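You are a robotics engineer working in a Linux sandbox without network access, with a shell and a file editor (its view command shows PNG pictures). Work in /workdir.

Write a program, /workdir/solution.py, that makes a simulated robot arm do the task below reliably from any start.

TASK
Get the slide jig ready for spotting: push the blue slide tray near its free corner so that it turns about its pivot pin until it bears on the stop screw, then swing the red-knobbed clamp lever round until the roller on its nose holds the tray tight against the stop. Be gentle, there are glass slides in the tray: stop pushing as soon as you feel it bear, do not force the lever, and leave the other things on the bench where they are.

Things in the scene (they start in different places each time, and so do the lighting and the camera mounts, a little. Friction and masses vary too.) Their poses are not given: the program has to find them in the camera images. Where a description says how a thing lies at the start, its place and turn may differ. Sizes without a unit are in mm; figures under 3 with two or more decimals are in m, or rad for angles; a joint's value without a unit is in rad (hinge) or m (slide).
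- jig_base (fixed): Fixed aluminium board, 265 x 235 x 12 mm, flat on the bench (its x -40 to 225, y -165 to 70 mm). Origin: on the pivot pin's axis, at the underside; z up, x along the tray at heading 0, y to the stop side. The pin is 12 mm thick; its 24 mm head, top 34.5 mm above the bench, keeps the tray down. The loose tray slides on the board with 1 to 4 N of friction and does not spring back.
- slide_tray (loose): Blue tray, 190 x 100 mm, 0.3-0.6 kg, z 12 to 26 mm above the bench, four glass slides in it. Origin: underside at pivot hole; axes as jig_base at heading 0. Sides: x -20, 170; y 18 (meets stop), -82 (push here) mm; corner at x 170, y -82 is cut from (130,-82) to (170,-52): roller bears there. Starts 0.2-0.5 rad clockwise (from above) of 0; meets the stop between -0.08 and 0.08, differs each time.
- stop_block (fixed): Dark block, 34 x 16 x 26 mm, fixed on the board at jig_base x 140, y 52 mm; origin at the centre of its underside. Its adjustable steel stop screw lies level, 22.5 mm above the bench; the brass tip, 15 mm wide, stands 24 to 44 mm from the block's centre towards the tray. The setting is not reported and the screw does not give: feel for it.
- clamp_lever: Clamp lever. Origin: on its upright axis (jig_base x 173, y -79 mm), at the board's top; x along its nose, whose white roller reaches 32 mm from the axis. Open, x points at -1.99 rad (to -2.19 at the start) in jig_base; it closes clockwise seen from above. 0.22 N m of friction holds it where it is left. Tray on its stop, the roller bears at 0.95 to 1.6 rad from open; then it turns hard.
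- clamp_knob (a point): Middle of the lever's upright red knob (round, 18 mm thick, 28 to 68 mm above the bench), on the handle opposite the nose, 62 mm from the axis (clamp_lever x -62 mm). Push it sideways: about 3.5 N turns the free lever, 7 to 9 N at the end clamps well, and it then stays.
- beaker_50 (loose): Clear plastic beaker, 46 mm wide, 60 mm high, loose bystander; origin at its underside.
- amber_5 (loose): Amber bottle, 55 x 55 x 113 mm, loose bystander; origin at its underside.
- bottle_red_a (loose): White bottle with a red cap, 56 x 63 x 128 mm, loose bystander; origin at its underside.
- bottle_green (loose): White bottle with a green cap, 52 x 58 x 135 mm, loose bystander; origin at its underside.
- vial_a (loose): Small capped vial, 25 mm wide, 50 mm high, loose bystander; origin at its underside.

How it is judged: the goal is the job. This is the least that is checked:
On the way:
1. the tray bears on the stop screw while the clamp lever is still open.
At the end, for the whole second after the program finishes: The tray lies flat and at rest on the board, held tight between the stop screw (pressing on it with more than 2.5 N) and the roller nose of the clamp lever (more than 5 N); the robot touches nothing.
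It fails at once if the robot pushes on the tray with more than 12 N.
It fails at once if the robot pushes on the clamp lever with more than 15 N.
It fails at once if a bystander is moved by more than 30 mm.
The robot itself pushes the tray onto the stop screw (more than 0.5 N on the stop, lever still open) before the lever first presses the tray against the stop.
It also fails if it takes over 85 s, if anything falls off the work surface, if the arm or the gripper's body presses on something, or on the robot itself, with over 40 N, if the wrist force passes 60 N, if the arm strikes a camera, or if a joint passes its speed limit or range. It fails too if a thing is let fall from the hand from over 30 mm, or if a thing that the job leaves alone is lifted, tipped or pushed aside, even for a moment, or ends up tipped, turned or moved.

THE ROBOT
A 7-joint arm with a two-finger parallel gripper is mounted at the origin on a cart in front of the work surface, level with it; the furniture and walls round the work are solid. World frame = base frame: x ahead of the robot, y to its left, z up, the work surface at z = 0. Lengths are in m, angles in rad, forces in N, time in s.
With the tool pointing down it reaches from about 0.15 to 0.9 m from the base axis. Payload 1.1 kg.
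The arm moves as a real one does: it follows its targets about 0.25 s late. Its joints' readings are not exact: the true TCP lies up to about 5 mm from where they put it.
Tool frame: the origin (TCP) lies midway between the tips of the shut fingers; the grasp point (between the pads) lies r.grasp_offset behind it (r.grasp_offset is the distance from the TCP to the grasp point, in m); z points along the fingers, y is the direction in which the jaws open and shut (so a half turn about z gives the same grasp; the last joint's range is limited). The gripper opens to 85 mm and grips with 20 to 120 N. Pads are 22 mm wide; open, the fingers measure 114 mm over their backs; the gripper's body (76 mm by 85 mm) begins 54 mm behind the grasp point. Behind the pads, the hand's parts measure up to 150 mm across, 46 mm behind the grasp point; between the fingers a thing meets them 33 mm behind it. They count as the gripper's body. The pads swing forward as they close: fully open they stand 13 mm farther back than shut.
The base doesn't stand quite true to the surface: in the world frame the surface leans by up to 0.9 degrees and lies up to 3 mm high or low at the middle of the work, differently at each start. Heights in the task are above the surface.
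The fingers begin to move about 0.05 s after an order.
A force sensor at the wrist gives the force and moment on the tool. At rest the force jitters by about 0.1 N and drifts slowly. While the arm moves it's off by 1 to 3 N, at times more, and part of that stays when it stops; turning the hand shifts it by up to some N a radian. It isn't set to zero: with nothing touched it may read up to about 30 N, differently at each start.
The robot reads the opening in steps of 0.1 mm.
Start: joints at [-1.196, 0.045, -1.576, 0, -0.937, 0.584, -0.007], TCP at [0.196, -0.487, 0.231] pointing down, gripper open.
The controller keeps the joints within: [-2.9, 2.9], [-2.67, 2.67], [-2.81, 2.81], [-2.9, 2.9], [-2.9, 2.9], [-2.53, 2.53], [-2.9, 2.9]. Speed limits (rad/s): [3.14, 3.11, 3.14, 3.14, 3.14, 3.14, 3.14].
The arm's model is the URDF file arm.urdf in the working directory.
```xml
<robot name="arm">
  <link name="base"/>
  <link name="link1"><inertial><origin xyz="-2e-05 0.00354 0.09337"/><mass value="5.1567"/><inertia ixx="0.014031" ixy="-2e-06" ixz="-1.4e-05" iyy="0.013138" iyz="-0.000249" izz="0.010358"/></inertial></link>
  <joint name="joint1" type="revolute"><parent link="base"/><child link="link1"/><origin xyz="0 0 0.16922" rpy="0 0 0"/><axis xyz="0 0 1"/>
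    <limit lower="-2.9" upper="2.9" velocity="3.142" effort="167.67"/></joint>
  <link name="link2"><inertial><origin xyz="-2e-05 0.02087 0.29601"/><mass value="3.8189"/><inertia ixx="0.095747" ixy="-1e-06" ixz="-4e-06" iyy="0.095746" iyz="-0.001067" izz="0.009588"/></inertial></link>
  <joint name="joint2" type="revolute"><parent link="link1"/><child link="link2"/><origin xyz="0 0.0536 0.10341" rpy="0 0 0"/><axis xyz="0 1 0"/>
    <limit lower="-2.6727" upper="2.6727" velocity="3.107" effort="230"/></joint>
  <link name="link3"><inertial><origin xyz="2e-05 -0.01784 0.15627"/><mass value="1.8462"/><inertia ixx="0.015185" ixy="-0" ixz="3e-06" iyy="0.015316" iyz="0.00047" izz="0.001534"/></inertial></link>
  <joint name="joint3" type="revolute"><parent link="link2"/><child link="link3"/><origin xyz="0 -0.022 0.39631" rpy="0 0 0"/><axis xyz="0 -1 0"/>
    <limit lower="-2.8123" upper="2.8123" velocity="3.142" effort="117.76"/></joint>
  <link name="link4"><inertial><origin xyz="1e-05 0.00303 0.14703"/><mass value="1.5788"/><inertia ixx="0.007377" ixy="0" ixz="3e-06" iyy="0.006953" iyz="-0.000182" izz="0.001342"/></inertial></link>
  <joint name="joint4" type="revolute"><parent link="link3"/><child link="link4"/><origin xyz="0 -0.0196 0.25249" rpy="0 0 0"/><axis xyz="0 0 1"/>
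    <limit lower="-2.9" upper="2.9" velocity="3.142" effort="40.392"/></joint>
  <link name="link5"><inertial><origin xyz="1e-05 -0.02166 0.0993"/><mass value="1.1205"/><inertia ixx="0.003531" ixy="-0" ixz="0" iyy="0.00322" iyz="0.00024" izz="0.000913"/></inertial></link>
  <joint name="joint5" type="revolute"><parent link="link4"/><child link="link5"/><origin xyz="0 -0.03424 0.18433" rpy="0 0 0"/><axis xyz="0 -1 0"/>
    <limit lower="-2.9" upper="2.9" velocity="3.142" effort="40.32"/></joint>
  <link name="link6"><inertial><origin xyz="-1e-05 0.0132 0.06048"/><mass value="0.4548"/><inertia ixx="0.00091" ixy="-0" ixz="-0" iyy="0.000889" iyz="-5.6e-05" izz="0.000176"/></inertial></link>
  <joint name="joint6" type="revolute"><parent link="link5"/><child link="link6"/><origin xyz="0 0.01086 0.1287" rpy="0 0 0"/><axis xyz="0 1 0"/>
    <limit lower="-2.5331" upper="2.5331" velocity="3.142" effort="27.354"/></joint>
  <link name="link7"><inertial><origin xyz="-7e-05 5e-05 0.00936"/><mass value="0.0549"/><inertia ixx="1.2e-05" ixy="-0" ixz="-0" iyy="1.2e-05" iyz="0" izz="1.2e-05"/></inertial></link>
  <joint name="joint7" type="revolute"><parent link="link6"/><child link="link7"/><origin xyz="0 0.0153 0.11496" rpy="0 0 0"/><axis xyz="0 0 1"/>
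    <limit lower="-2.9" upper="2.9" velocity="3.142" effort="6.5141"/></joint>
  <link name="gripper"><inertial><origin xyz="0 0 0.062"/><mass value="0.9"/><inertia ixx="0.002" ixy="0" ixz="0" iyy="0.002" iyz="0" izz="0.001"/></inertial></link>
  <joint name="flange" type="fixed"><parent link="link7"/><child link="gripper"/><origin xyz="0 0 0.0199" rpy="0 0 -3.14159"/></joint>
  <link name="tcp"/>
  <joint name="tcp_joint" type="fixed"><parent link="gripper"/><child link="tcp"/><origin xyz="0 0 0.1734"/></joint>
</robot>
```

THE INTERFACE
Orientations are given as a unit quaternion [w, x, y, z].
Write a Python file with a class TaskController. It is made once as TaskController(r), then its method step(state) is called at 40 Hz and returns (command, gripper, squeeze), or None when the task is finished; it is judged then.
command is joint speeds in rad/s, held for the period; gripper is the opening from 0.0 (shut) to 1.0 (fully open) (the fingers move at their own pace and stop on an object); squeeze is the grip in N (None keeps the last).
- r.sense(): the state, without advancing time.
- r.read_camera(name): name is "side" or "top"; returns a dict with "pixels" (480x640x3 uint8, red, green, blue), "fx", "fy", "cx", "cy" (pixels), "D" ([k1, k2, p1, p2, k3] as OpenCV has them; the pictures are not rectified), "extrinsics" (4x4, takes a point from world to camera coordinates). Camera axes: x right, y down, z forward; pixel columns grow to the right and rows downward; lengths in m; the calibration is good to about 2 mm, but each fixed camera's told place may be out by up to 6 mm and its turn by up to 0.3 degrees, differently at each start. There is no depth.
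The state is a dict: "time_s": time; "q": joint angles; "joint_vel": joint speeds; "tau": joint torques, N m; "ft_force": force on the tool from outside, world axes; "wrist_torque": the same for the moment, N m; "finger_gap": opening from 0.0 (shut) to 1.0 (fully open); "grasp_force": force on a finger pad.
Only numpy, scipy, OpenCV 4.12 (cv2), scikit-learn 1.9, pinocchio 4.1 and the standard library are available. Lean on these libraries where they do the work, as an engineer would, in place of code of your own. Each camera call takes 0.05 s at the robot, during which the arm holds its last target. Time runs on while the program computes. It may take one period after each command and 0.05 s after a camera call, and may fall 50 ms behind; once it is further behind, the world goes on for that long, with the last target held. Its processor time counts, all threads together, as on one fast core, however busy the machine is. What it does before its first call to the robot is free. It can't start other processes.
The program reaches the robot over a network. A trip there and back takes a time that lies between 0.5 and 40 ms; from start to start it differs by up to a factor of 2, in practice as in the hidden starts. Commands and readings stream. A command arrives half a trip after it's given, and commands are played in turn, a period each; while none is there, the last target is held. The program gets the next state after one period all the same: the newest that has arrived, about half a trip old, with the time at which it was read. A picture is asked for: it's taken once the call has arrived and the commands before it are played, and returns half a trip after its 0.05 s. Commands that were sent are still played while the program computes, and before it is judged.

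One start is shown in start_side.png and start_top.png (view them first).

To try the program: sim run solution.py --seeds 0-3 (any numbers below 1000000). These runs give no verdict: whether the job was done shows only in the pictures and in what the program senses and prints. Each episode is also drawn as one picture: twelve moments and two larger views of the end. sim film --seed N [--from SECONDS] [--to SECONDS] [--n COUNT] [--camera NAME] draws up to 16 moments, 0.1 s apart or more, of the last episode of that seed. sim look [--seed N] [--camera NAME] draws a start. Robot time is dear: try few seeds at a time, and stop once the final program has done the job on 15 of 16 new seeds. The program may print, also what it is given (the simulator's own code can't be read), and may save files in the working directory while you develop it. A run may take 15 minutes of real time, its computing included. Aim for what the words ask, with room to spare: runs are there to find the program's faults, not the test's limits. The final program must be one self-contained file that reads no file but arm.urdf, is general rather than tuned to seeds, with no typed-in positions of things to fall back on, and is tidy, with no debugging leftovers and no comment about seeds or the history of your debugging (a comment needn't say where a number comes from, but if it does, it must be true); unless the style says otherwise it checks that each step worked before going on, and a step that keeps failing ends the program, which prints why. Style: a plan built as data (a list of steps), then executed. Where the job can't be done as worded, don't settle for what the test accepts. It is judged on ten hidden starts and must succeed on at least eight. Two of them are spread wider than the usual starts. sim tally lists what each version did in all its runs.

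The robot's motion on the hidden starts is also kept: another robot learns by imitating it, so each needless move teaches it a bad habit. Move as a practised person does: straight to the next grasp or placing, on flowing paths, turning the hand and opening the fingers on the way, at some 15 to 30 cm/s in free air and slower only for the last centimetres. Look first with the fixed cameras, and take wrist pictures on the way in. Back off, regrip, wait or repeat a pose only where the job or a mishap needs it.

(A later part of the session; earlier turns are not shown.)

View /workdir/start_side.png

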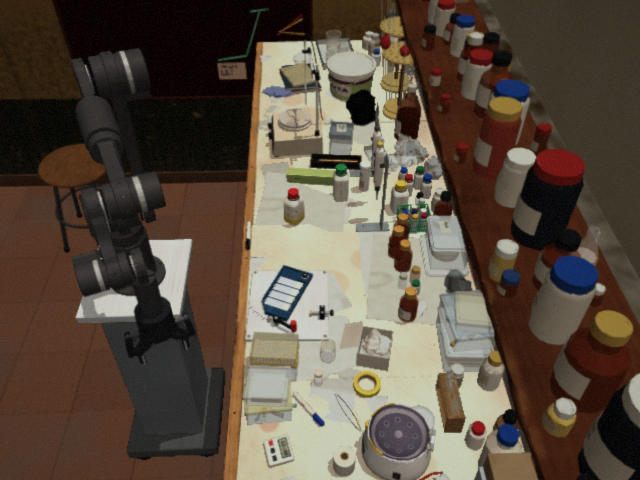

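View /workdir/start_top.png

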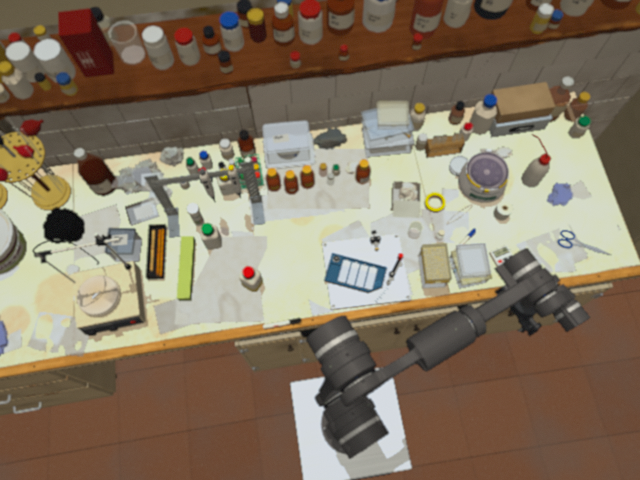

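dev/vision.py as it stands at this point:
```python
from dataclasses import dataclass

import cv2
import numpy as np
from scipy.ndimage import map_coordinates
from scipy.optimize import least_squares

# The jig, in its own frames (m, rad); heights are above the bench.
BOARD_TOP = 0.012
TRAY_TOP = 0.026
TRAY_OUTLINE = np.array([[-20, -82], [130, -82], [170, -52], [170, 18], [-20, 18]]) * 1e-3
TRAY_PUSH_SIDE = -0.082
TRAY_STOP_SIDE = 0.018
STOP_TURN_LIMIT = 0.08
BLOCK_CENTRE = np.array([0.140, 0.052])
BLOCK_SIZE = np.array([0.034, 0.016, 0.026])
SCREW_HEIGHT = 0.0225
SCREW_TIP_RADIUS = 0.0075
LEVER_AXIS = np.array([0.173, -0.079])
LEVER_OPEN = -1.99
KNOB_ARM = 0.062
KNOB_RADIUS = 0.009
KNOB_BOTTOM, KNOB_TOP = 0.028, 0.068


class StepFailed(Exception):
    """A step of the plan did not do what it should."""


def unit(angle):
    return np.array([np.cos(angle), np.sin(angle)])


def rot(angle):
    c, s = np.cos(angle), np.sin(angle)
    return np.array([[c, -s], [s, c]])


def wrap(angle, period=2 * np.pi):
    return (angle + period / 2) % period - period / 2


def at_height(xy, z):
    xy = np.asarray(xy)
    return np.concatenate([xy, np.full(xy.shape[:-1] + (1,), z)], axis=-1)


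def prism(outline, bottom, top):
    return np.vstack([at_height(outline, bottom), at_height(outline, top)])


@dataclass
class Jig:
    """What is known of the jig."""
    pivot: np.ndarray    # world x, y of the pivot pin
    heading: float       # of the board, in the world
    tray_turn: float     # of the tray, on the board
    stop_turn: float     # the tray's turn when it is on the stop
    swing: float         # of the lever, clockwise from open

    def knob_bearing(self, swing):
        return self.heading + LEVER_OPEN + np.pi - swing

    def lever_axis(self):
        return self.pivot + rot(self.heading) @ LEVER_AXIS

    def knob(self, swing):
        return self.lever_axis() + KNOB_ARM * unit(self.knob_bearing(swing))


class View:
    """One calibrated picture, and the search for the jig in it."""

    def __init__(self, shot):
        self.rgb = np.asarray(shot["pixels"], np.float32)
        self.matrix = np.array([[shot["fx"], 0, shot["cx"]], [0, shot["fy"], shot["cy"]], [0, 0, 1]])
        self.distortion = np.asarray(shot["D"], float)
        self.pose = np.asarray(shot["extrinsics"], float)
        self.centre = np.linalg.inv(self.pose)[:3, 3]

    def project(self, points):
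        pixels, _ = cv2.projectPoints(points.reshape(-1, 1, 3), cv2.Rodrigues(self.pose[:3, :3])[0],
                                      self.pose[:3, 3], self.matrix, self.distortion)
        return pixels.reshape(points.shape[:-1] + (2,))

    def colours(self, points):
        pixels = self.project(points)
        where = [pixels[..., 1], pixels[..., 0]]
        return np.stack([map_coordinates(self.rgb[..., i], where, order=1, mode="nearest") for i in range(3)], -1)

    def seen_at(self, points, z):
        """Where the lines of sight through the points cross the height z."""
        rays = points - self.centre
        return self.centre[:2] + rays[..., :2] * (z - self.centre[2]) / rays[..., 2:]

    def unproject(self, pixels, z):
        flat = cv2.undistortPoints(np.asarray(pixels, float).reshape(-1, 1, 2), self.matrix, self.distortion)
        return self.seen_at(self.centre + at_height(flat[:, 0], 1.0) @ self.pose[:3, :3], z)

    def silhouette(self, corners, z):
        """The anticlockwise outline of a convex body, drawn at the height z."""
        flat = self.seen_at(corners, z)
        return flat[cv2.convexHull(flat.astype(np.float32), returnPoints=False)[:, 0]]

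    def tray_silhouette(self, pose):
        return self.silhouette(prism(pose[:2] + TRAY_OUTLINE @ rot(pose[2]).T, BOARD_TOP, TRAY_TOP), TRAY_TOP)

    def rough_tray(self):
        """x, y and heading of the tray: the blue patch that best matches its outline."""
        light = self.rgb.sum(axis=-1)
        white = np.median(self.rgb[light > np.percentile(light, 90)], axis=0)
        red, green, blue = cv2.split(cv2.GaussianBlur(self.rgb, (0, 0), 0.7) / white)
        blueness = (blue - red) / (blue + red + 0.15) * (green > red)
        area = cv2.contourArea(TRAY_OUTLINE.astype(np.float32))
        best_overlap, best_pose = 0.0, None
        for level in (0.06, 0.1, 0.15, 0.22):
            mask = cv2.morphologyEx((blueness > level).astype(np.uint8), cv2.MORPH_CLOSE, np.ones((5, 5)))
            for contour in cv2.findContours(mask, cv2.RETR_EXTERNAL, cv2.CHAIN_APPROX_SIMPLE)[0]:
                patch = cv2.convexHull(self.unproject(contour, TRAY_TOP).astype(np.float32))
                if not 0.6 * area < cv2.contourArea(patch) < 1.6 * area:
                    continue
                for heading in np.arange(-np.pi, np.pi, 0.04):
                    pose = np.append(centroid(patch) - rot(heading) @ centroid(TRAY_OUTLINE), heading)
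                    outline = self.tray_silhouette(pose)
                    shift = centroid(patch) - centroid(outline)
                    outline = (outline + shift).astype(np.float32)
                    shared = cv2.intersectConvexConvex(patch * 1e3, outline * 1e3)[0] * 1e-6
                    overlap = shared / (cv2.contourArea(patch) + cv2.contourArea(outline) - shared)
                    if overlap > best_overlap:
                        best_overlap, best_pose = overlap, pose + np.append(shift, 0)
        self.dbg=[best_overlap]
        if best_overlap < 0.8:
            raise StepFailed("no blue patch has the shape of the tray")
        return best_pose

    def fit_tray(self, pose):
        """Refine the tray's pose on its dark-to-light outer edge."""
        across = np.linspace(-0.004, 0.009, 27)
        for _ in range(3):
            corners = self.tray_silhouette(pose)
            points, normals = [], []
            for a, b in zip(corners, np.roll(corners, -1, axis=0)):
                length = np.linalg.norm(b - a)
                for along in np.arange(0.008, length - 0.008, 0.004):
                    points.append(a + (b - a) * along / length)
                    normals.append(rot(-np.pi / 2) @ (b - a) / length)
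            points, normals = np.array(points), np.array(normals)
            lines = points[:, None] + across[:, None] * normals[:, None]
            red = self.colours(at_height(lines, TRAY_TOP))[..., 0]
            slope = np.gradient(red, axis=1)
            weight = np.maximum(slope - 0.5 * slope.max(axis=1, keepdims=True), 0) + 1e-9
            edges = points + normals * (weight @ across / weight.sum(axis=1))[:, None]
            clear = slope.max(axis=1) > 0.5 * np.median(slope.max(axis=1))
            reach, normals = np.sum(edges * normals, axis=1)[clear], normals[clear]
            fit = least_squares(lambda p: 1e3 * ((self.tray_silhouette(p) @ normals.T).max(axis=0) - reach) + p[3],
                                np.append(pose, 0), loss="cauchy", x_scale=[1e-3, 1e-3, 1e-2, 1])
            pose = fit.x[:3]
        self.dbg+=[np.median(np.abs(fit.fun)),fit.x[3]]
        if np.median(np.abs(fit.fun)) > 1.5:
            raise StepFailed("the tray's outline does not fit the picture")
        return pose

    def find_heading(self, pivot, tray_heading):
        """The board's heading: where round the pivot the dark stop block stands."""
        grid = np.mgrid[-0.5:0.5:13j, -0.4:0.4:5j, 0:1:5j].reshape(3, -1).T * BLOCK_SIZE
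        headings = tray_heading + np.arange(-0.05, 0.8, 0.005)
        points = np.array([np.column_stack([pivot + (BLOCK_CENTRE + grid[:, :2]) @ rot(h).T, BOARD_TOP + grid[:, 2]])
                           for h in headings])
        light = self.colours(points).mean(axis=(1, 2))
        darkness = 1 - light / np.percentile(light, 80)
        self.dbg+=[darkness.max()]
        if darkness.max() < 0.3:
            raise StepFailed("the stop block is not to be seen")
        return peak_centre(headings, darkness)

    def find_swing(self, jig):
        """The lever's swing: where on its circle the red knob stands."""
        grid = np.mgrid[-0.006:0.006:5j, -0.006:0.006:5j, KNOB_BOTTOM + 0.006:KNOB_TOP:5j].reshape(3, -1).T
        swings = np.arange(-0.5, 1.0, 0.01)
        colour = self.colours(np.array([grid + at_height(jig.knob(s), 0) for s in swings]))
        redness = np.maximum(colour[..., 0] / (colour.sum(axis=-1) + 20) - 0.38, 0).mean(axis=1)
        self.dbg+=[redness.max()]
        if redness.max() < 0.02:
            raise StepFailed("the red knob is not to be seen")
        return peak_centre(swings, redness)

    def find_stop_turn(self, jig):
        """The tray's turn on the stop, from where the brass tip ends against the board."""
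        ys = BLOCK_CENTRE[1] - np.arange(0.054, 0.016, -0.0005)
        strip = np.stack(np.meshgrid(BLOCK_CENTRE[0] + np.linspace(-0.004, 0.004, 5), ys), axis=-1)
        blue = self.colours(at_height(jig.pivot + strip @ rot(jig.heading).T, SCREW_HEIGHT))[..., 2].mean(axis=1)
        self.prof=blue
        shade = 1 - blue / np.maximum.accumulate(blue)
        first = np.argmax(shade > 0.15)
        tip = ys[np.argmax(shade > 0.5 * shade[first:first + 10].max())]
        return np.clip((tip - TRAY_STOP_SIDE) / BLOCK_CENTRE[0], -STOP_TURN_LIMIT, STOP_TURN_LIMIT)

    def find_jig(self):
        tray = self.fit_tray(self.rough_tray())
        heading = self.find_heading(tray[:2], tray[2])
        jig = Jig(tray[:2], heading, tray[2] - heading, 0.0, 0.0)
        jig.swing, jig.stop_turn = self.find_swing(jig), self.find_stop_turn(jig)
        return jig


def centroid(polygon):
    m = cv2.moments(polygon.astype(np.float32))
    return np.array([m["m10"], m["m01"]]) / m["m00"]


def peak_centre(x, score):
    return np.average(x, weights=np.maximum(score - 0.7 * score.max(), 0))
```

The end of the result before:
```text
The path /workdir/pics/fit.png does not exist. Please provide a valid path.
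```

```bash
cd /workdir; sed -i 's/np.median(np.abs(fit.fun)) > 1.5/np.median(np.abs(fit.fun)) > 3.5/' dev/vision.py; python dev/tv.py
```

View /workdir/pics/fit.png

```text
data/s30.pkl top  [541.999  13.64 ] [-1.532 -1.973 -0.441 -0.075  0.366  0.115] [ 0.968  0.735 -0.314  0.551  0.108] 0.14
data/s30.pkl side [552.936  10.519] [-1.539 -2.015 -0.476 -0.071  0.404  0.081] [ 0.967  0.487 -0.983  0.685  0.222] 0.25
data/s27.pkl top  [523.199 -40.202] [-1.653 -2.136 -0.483 -0.08   0.403  0.161] [ 0.963  1.003 -1.253  0.549  0.161] 0.1
data/s27.pkl side [519.521 -31.542] [-1.655 -2.102 -0.447 -0.057  0.39   0.184] [ 0.968  0.582 -0.629  0.677  0.211] 0.28
data/s25.pkl top  [643.144  50.999] [-1.643 -1.902 -0.259 -0.08   0.179  0.105] [ 0.977  0.294 -0.753  0.475  0.067] 0.1
Traceback (most recent call last):
  File "/workdir/dev/tv.py", line 8, in <module>
    t=time.process_time();v=View(d[n]);j=v.find_jig()
                                         ~~~~~~~~~~^^
  File "/workdir/dev/vision.py", line 202, in find_jig
    jig.swing, jig.stop_turn = self.find_swing(jig), self.find_stop_turn(jig)
                               ~~~~~~~~~~~~~~~^^^^^
  File "/workdir/dev/vision.py", line 184, in find_swing
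    raise StepFailed("the red knob is not to be seen")
vision.StepFailed: the red knob is not to be seen
```

```text
The path /workdir/pics/fit.png does not exist. Please provide a valid path.
```

```bash
cd /workdir; cat > dev/avg.py <<'E'
import sys,pickle,time,glob;sys.path.insert(0,'dev')
from vision import *
np.set_printoptions(precision=3,suppress=True,linewidth=200)
A={};H=[]
for f in sorted(glob.glob('data/s*.pkl')):
    d=pickle.load(open(f,'rb'));col=[]
    for n in('top','side'):
        v=View(d[n])
        try:j=v.find_jig();ok=1
        except StepFailed as e: print(f,n,e);ok=0
        print(f,n.ljust(4),j.pivot*1e3,np.array([j.heading,j.heading+j.tray_turn,j.tray_turn,j.stop_turn,j.stop_turn-j.tray_turn,j.swing]),np.array(v.dbg))
        g=np.stack(np.meshgrid(np.arange(-.04,.23,.0005),np.arange(.1,-.16,-.0005)),-1)
        col.append(v.colours(at_height(j.pivot+g@rot(j.heading).T,.026))[...,::-1])
        if not ok: continue
        for k,(o,h,x0,x1) in enumerate([(j.pivot,j.heading+j.tray_turn,-.03,.18),(j.pivot+rot(j.heading)@(BLOCK_CENTRE+[0,.03]),j.heading,-.04,.04),(j.lever_axis()+rot(j.knob_bearing(j.swing))@[0,.03],j.knob_bearing(j.swing),-.05,.1)]):
            g=np.stack(np.meshgrid(np.arange(x0,x1,.00025),np.arange(.03,-.095,-.00025)),-1)
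            A.setdefault((n,k),[]).append(v.colours(at_height(o+g@rot(h).T,.026))[...,::-1])
    if f[6:-4] in('20','23','25','30'):H.append(np.vstack(col))
cv2.imwrite('pics/avg.png',np.vstack([np.hstack([np.median(A[n,k],0) for k in range(3)]) for n in('top','side')]).astype('u1'))
cv2.imwrite('pics/z.png',np.hstack(H).astype('u1'))
E
python dev/avg.py
```

View /workdir/pics/avg.png

View /workdir/pics/z.png

```text
data/s0.pkl top  [678.97   40.439] [-1.767 -2.062 -0.295 -0.079  0.216  0.01 ] [ 0.975  0.283 -1.317  0.543  0.157]
data/s0.pkl side [670.791  48.3  ] [-1.768 -2.062 -0.294 -0.05   0.244  0.021] [ 0.961  0.384 -0.437  0.679  0.195]
data/s1.pkl top  [617.646 104.234] [-1.41  -1.801 -0.391  0.004  0.395  0.131] [ 0.957  0.679 -1.772  0.562  0.162]
data/s1.pkl side [628.235  87.704] [-1.421 -1.824 -0.403  0.     0.403  0.083] [ 0.962  0.802 -2.402  0.734  0.198]
data/s15.pkl top  [560.06   62.959] [-1.761 -2.156 -0.395 -0.021  0.373  0.175] [ 0.96   0.228 -1.352  0.422  0.065]
data/s15.pkl side [561.463  55.943] [-1.754 -2.142 -0.388 -0.007  0.381  0.21 ] [ 0.959  0.496 -1.022  0.677  0.195]
data/s17.pkl top  [663.688  66.373] [-1.639 -1.97  -0.331  0.011  0.341  0.179] [ 0.972  0.222 -1.189  0.446  0.086]
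data/s17.pkl side [664.949  57.365] [-1.627 -1.942 -0.315  0.064  0.379  0.193] [ 0.966  0.377 -0.704  0.724  0.205]
data/s2.pkl top  [653.067 124.606] [-1.748 -2.222 -0.474 -0.004  0.47   0.122] [ 0.965  0.363 -1.111  0.565  0.159]
data/s2.pkl side [650.944 132.573] [-1.739 -2.218 -0.479  0.011  0.49   0.138] [0.973 0.57  0.321 0.668 0.157]
data/s20.pkl top  [573.385  -9.391] [-1.552 -1.782 -0.229  0.011  0.24   0.026] [ 0.979  0.323 -1.028  0.59   0.132]
data/s20.pkl side [577.194  -9.888] [-1.553 -1.782 -0.228  0.007  0.235  0.062] [ 0.953  0.399 -0.108  0.707  0.219]
data/s23.pkl top  [564.797 -15.864] [-1.751 -2.217 -0.466  0.046  0.512  0.045] [ 0.98   0.793 -1.937  0.609  0.163]
data/s23.pkl side [557.686 -11.919] [-1.756 -2.263 -0.507  0.054  0.56   0.038] [ 0.966  1.602 -2.488  0.739  0.181]
data/s24.pkl top  [624.37   12.488] [-1.569 -2.095 -0.527 -0.08   0.447 -0.016] [ 0.953  0.924 -1.177  0.508  0.126]
data/s24.pkl side [628.038  -6.406] [-1.571 -2.022 -0.451 -0.068  0.383  0.004] [ 0.97   0.65  -0.988  0.683  0.167]
data/s25.pkl top  [643.144  50.999] [-1.643 -1.902 -0.259 -0.08   0.179  0.105] [ 0.977  0.294 -0.753  0.475  0.067]
data/s25.pkl side the red knob is not to be seen
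data/s25.pkl side [643.144  50.999] [-1.643 -1.902 -0.259 -0.08   0.179  0.105] [ 0.942  2.762 -1.868  0.553  0.   ]
data/s27.pkl top  [523.199 -40.202] [-1.653 -2.136 -0.483 -0.08   0.403  0.161] [ 0.963  1.003 -1.253  0.549  0.161]
data/s27.pkl side [519.521 -31.542] [-1.655 -2.102 -0.447 -0.057  0.39   0.184] [ 0.968  0.582 -0.629  0.677  0.211]
data/s3.pkl top  [544.612  84.932] [-1.538 -2.006 -0.468 -0.018  0.45   0.111] [ 0.965  0.204 -1.59   0.561  0.157]
data/s3.pkl side [550.312  79.14 ] [-1.545 -1.982 -0.437  0.011  0.447  0.105] [ 0.952  0.482 -1.192  0.719  0.183]
data/s30.pkl top  [541.999  13.64 ] [-1.532 -1.973 -0.441 -0.075  0.366  0.115] [ 0.968  0.735 -0.314  0.551  0.108]
data/s30.pkl side [552.936  10.519] [-1.539 -2.015 -0.476 -0.071  0.404  0.081] [ 0.967  0.487 -0.983  0.685  0.222]
data/s4.pkl top  [647.654   5.212] [-1.748 -2.184 -0.436 -0.007  0.429  0.146] [ 0.972  0.26  -1.483  0.526  0.134]
data/s4.pkl side [652.414   6.627] [-1.739 -2.197 -0.458  0.014  0.473  0.129] [ 0.965  0.299 -0.625  0.64   0.09 ]
data/s5.pkl top  [627.235  73.932] [-1.665 -2.142 -0.477 -0.007  0.47   0.194] [ 0.966  0.215 -1.407  0.554  0.139]
data/s5.pkl side [628.047  80.446] [-1.653 -2.142 -0.488  0.004  0.492  0.239] [ 0.965  0.379 -0.556  0.676  0.189]
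data/s6.pkl top  [577.019  22.132] [-1.629 -2.032 -0.404  0.043  0.446  0.173] [ 0.976  0.263 -0.546  0.466  0.059]
data/s6.pkl side [582.388  31.54 ] [-1.63  -2.041 -0.41   0.068  0.478  0.189] [ 0.971  0.452 -0.579  0.698  0.202]
data/s7.pkl top  [673.525  29.952] [-1.683 -1.954 -0.27   0.004  0.274  0.096] [ 0.955  0.219 -1.368  0.541  0.138]
data/s7.pkl side [662.939  32.074] [-1.683 -1.942 -0.259  0.036  0.294  0.09 ] [ 0.953  0.399 -0.495  0.584  0.126]
```

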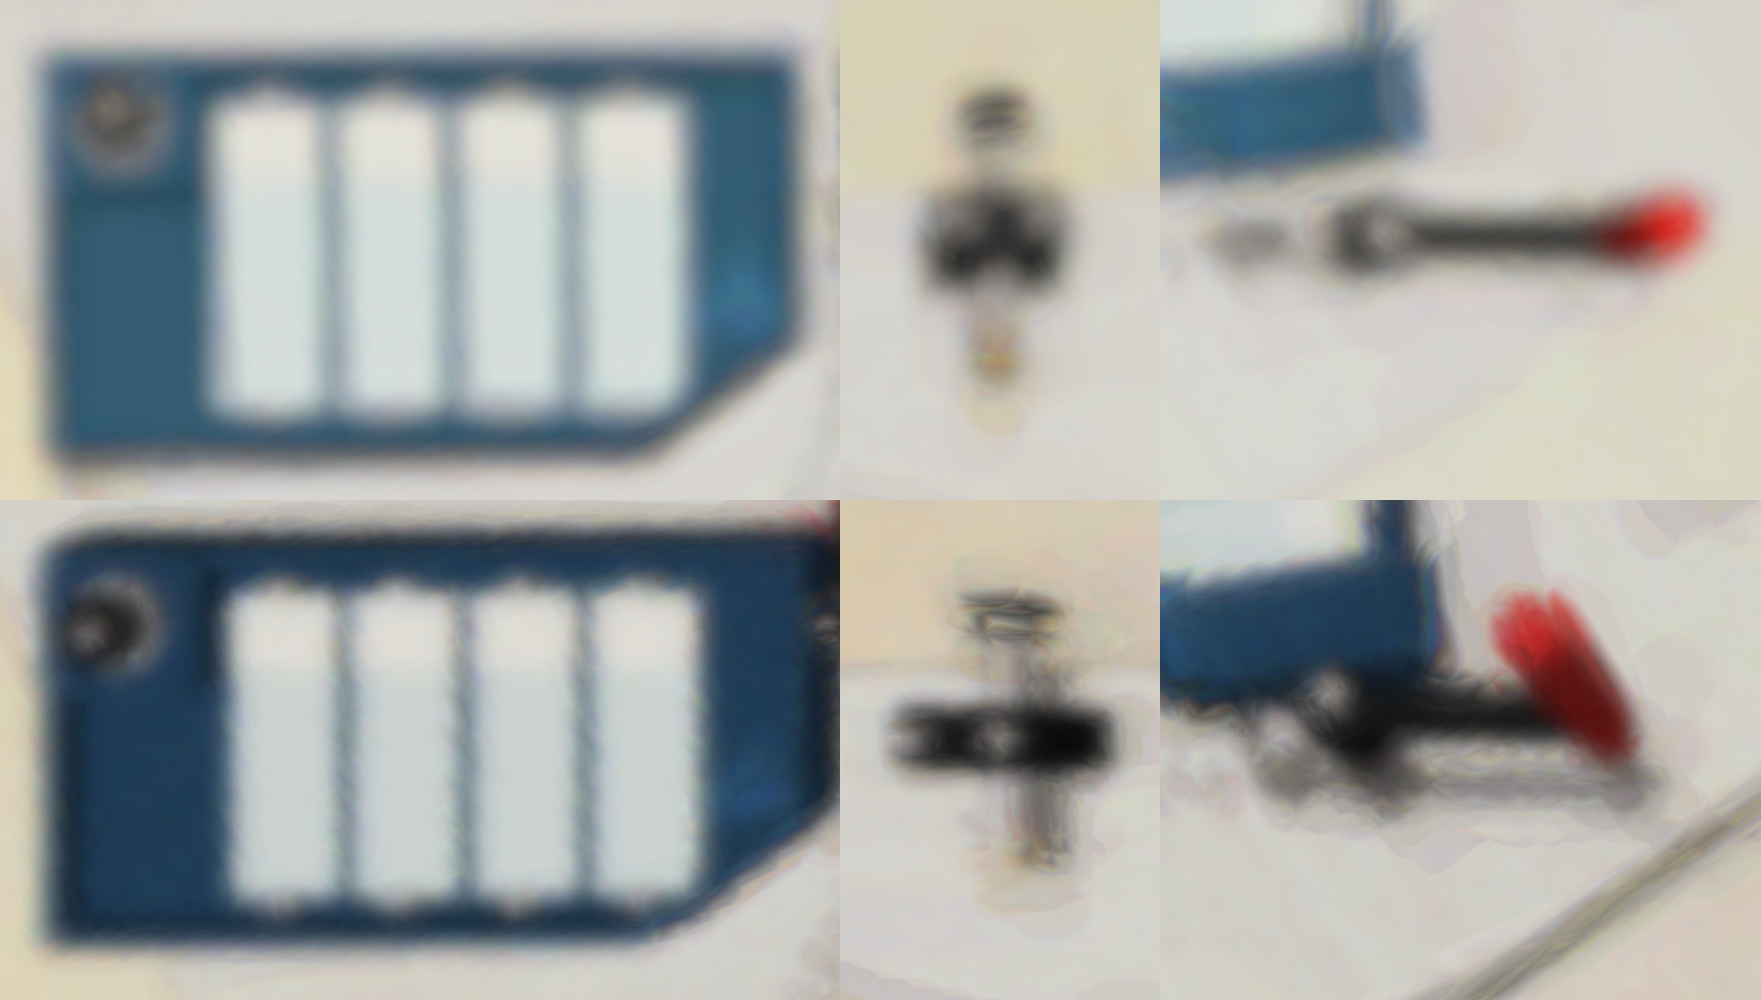

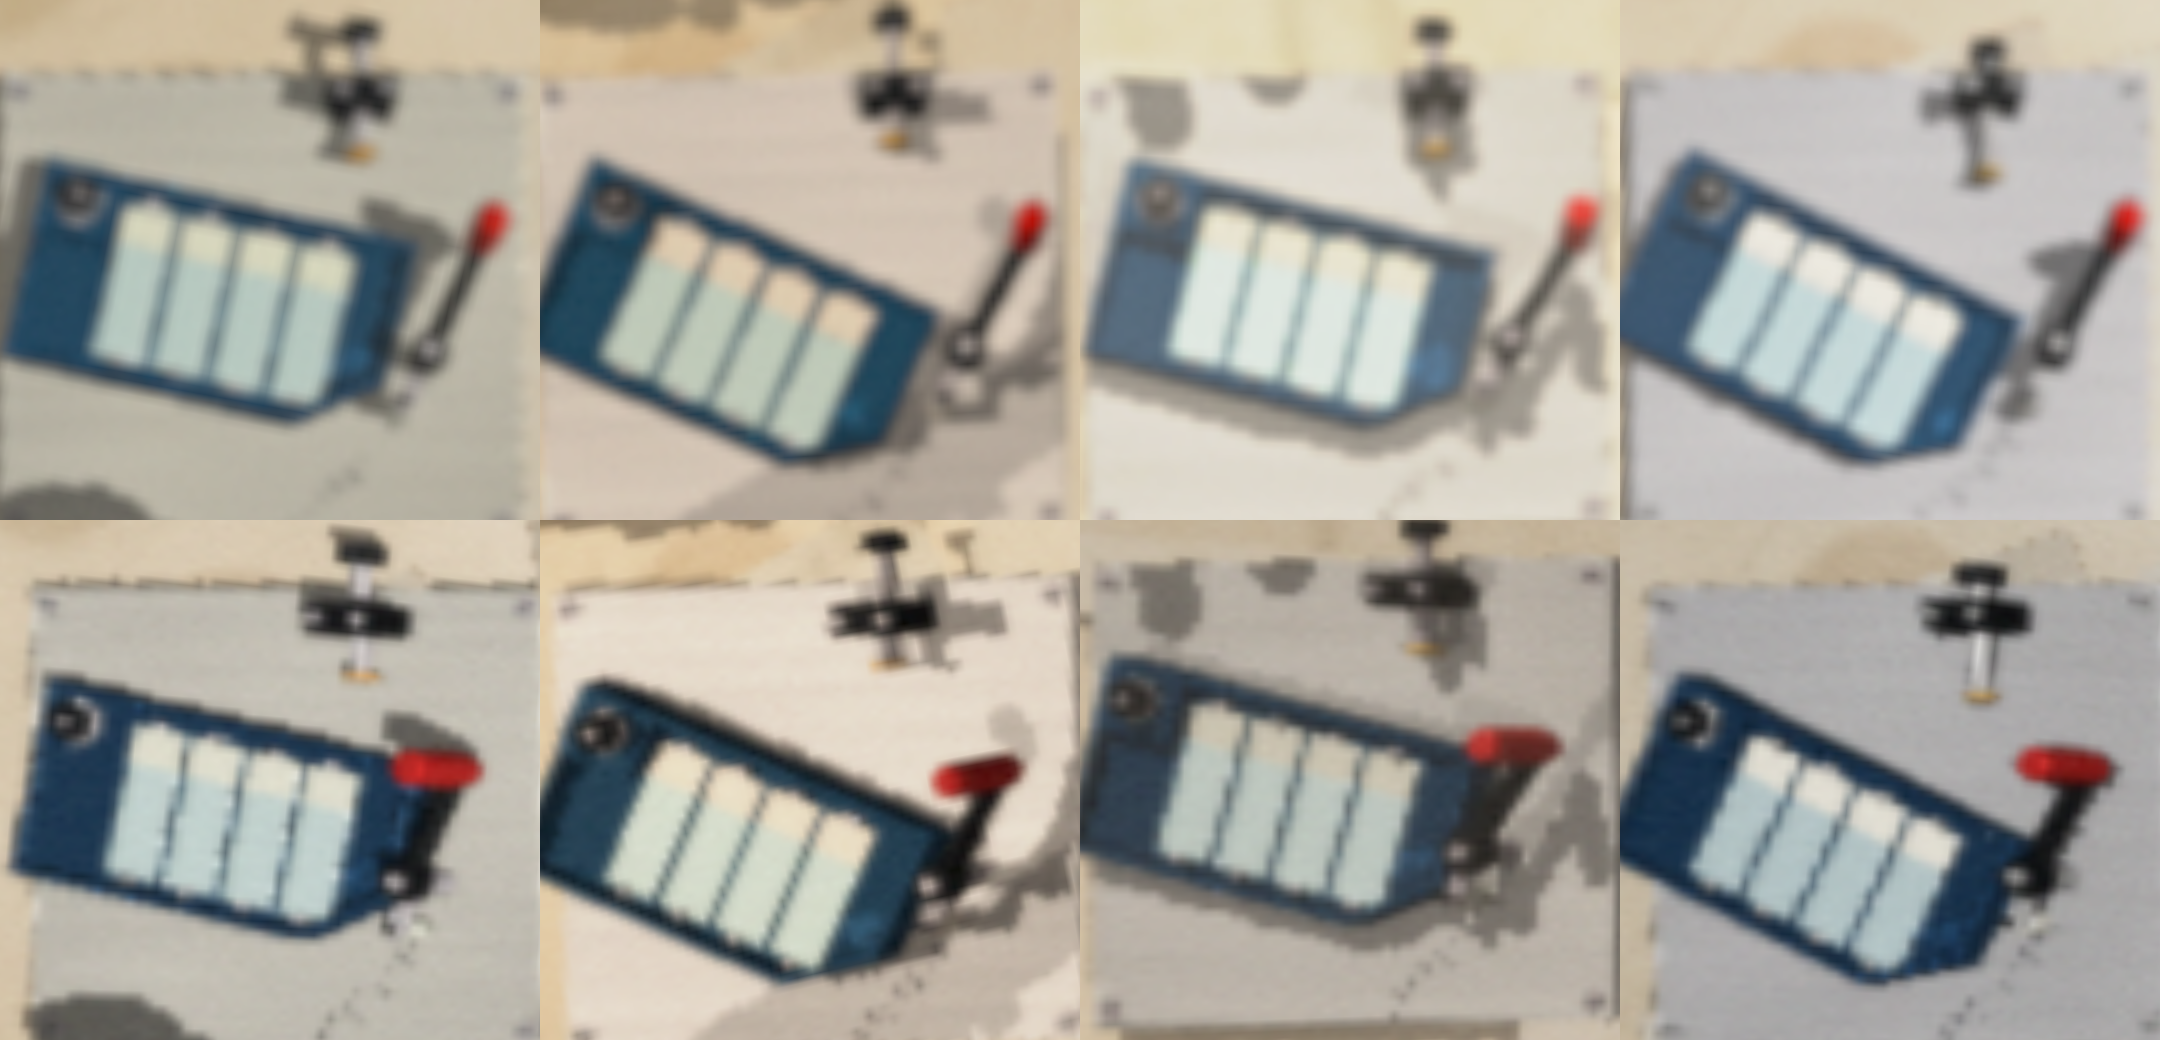

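```bash
cd /workdir; python - <<'E'
s=open('dev/vision.py').read()
a=s.index("    def fit_tray");b=s.index("    def find_heading")
s=s[:a]+'''    def fit_tray(self, pose, margin):
        """Align a drawing of the tray and its slides with the picture, out to a margin (mm) round it.

        Returns the correlation and the refined pose."""
        corner = TRAY_OUTLINE.min(axis=0) - 0.03
        width, height = np.round(1e3 * np.ptp(TRAY_OUTLINE, axis=0)).astype(int) + 60
        grid = corner + 1e-3 * np.stack(np.meshgrid(np.arange(width), np.arange(height)), axis=-1)
        frame = np.float32([[0, 0], [width, 0], [width, height], [0, height]])
        seen = self.project(at_height(pose[:2] + (corner + 1e-3 * frame) @ rot(pose[2]).T, SLIDE_TOP))
        plan = cv2.warpPerspective(self.rgb[..., 0], cv2.getPerspectiveTransform(np.float32(seen), frame), (width, height))

        body = np.zeros((height, width), np.uint8)
        outline = (self.tray_silhouette(pose) - pose[:2]) @ rot(pose[2]) - corner
        cv2.fillConvexPoly(body, np.round(1e3 * outline).astype(np.int32), 1)
        drawing = np.float32(1 - body)
        for centre in SLIDE_CENTRES:
            drawing += np.clip(1e3 * (SLIDE_SIZE / 2 - np.abs(grid - centre)) + 0.5, 0, 1).prod(axis=-1)
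        brush = np.ones((2 * abs(margin) + 1,) * 2)
        mask = cv2.dilate(body, brush) if margin > 0 else cv2.erode(body, brush)
        try:
            score, warp = cv2.findTransformECC(plan, cv2.GaussianBlur(drawing, (0, 0), 2), np.eye(2, 3, dtype=np.float32),
                                               cv2.MOTION_EUCLIDEAN, ECC_CRITERIA, mask, 1)
        except cv2.error:
            return 0.0, pose
        heading = pose[2] - np.arctan2(warp[1, 0], warp[0, 0])
        origin = pose[:2] + rot(pose[2]) @ corner - rot(heading) @ (corner + 1e-3 * warp[:, 2])
        return score, np.append(origin, heading)

    def find_tray(self):
        """The outline is nearly symmetric, so both ways round are tried; the last fit leaves out cast shadows."""
        rough = self.rough_tray()
        diagonal = TRAY_OUTLINE.min(axis=0) + TRAY_OUTLINE.max(axis=0)
        reverse = rough + np.append(rot(rough[2]) @ diagonal, np.pi)
        self.dbg+=[self.fit_tray(start, 6)[0] for start in (rough, reverse)]
        _, pose = max((self.fit_tray(start, 6) for start in (rough, reverse)), key=lambda fit: fit[0])
        score, pose = self.fit_tray(pose, -4)
        self.dbg+=[score]
        if score < 0.75:
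            raise StepFailed("the tray's drawing does not fit the picture")
        return pose

'''+s[b:]
s=s.replace("self.fit_tray(self.rough_tray())","self.find_tray()")
s=s.replace("BOARD_TOP, TRAY_TOP), TRAY_TOP)","BOARD_TOP, TRAY_TOP), SLIDE_TOP)").replace("self.unproject(contour, TRAY_TOP)","self.unproject(contour, SLIDE_TOP)")
s=s.replace("STOP_TURN_LIMIT = 0.08\n","""SLIDE_CENTRES = np.array([[38, -32], [68, -32], [98, -32], [128, -32]]) * 1e-3
SLIDE_SIZE = np.array([0.026, 0.076])
SLIDE_TOP = 0.0225
STOP_TURN_LIMIT = 0.08
ECC_CRITERIA = (cv2.TERM_CRITERIA_COUNT | cv2.TERM_CRITERIA_EPS, 25, 1e-5)
""").replace("SCREW_TIP_RADIUS = 0.0075","SCREW_TIP_LENGTH = 0.004").replace("from scipy.optimize import least_squares\n","")
a=s.index("    def find_stop_turn");b=s.index("    def find_jig")
s=s[:a]+'''    def find_stop_turn(self, jig):
        """The tray's turn on the stop, from where the brass tip stands."""
        ys = BLOCK_CENTRE[1] - np.arange(0.014, 0.052, 0.0005)
        strip = np.stack(np.meshgrid(BLOCK_CENTRE[0] + np.linspace(-0.006, 0.006, 7), ys), axis=-1)
        colour = self.colours(at_height(jig.pivot + strip @ rot(jig.heading).T, SCREW_HEIGHT)).mean(axis=1)
        tint = np.median(colour[:, 0] / (colour[:, 2] + 1))
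        brass = (colour[:, 0] - tint * colour[:, 2]) / colour.max()
        self.dbg+=[brass.max()]
        tip = peak_centre(ys, brass) - SCREW_TIP_LENGTH / 2
        return (tip - TRAY_STOP_SIDE) / BLOCK_CENTRE[0]

'''+s[b:]
s=s.replace('''                for heading in np.arange(-np.pi, np.pi, 0.04):''','''                for heading in np.radians(cv2.minAreaRect(patch * 1e3)[2] + np.arange(0, 360, 90)):''')
open('dev/vision.py','w').write(s)
s=open('dev/tv.py').read()
s=s.replace("np.array([j.heading,j.heading+j.tray_turn,","np.array([wrap(j.heading),wrap(j.heading+j.tray_turn),")
open('dev/tv.py','w').write(s)
E
python dev/tv.py
```

View /workdir/pics/fit.png

```text
data/s30.pkl top  [544.232  10.622] [-1.538 -1.999 -0.46  -0.042  0.418  0.081] [0.97  0.937 0.717 0.958 0.545 0.12  0.202] 0.26
data/s30.pkl side [551.858  11.207] [-1.532 -1.997 -0.465 -0.054  0.411  0.094] [0.972 0.928 0.721 0.964 0.684 0.221 0.358] 0.19
data/s27.pkl top  [520.98  -37.114] [-1.644 -2.083 -0.439 -0.036  0.403  0.192] [0.966 0.965 0.636 0.971 0.576 0.151 0.229] 0.24
data/s27.pkl side [518.437 -30.844] [-1.647 -2.082 -0.435 -0.046  0.39   0.195] [0.969 0.949 0.722 0.978 0.674 0.212 0.349] 0.22
data/s25.pkl top  [642.71   53.054] [-1.645 -1.898 -0.253  0.058  0.311  0.127] [0.977 0.936 0.76  0.978 0.483 0.056 0.236] 0.25
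data/s25.pkl side [653.73  61.18] [-1.628 -1.908 -0.28   0.031  0.31   0.111] [0.941 0.901 0.782 0.981 0.641 0.127 0.256] 0.22
data/s24.pkl top  [621.832  16.209] [-1.569 -2.043 -0.475 -0.049  0.426  0.021] [0.954 0.962 0.621 0.968 0.519 0.119 0.196] 0.21
data/s24.pkl side [628.22   -7.749] [-1.572 -2.038 -0.466 -0.053  0.413 -0.005] [0.97  0.947 0.687 0.977 0.687 0.169 0.276] 0.24
data/s23.pkl top  [563.273 -12.37 ] [-1.741 -2.171 -0.431  0.088  0.518  0.087] [0.98  0.934 0.76  0.957 0.609 0.159 0.264] 0.19
data/s23.pkl side [553.314  -4.069] [-1.721 -2.16  -0.439  0.061  0.499  0.114] [0.966 0.928 0.77  0.977 0.731 0.187 0.179] 0.19
data/s20.pkl top  [572.876  -7.602] [-1.551 -1.776 -0.225  0.034  0.259  0.049] [0.978 0.905 0.728 0.953 0.6   0.13  0.263] 0.21
data/s20.pkl side [575.789  -9.348] [-1.543 -1.778 -0.235  0.017  0.252  0.079] [0.953 0.905 0.735 0.95  0.709 0.215 0.354] 0.2
data/s17.pkl top  [663.371  68.062] [-1.641 -1.957 -0.316  0.085  0.401  0.198] [0.977 0.971 0.658 0.98  0.446 0.077 0.243] 0.22
data/s17.pkl side [664.742  56.349] [-1.625 -1.949 -0.323  0.069  0.392  0.19 ] [0.965 0.939 0.762 0.978 0.728 0.208 0.312] 0.21
data/s15.pkl top  [560.361  63.449] [-1.764 -2.159 -0.396  0.011  0.407  0.181] [0.961 0.966 0.632 0.978 0.424 0.062 0.209] 0.21
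data/s15.pkl side [561.952  54.573] [-1.758 -2.155 -0.397 -0.008  0.39   0.199] [0.959 0.943 0.696 0.974 0.688 0.197 0.268] 0.22
data/s7.pkl top  [673.016  31.048] [-1.682 -1.951 -0.269  0.053  0.322  0.109] [0.954 0.96  0.663 0.969 0.539 0.135 0.226] 0.23
data/s7.pkl side [662.067  31.212] [-1.677 -1.943 -0.266  0.043  0.309  0.091] [0.952 0.911 0.767 0.97  0.587 0.126 0.229] 0.2
data/s6.pkl top  [577.23  23.36] [-1.633 -2.027 -0.395  0.102  0.497  0.185] [0.975 0.97  0.643 0.973 0.466 0.053 0.179] 0.19
data/s6.pkl side [581.79   32.056] [-1.626 -2.031 -0.405  0.076  0.481  0.196] [0.972 0.946 0.723 0.978 0.692 0.202 0.225] 0.21
data/s5.pkl top  [627.412  74.471] [-1.667 -2.149 -0.482  0.024  0.506  0.2  ] [0.966 0.952 0.636 0.967 0.556 0.138 0.226] 0.19
data/s5.pkl side [627.83   79.834] [-1.652 -2.139 -0.488  0.013  0.5    0.239] [0.964 0.95  0.667 0.972 0.68  0.191 0.275] 0.21
data/s4.pkl top  [647.988   5.888] [-1.75  -2.193 -0.443  0.027  0.47   0.155] [0.971 0.949 0.648 0.965 0.529 0.129 0.238] 0.2
data/s4.pkl side [652.229   7.717] [-1.737 -2.188 -0.451  0.015  0.466  0.137] [0.965 0.954 0.702 0.984 0.636 0.091 0.248] 0.22
data/s3.pkl top  [543.867  86.492] [-1.537 -1.995 -0.458  0.022  0.481  0.13 ] [0.967 0.955 0.651 0.968 0.564 0.153 0.221] 0.22
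data/s3.pkl side [550.141  78.954] [-1.544 -1.986 -0.443  0.018  0.46   0.106] [0.951 0.936 0.714 0.978 0.719 0.183 0.206] 0.23
data/s2.pkl top  [653.568 125.971] [-1.751 -2.221 -0.47   0.036  0.506  0.143] [0.965 0.939 0.71  0.957 0.556 0.154 0.329] 0.23
data/s2.pkl side [650.025 134.485] [-1.731 -2.212 -0.481  0.014  0.495  0.155] [0.977 0.929 0.683 0.967 0.651 0.155 0.189] 0.23
data/s1.pkl top  [616.467 105.372] [-1.407 -1.778 -0.372  0.044  0.415  0.146] [0.957 0.964 0.7   0.974 0.575 0.155 0.264] 0.22
data/s1.pkl side [625.439  88.776] [-1.402 -1.779 -0.377  0.037  0.415  0.119] [0.962 0.936 0.759 0.977 0.733 0.205 0.346] 0.21
data/s0.pkl top  [679.402  41.542] [-1.77  -2.066 -0.295 -0.041  0.254  0.027] [0.974 0.939 0.634 0.958 0.537 0.155 0.242] 0.24
data/s0.pkl side [670.347  48.188] [-1.765 -2.06  -0.295 -0.048  0.247  0.023] [0.961 0.92  0.722 0.972 0.679 0.195 0.235] 0.23
```

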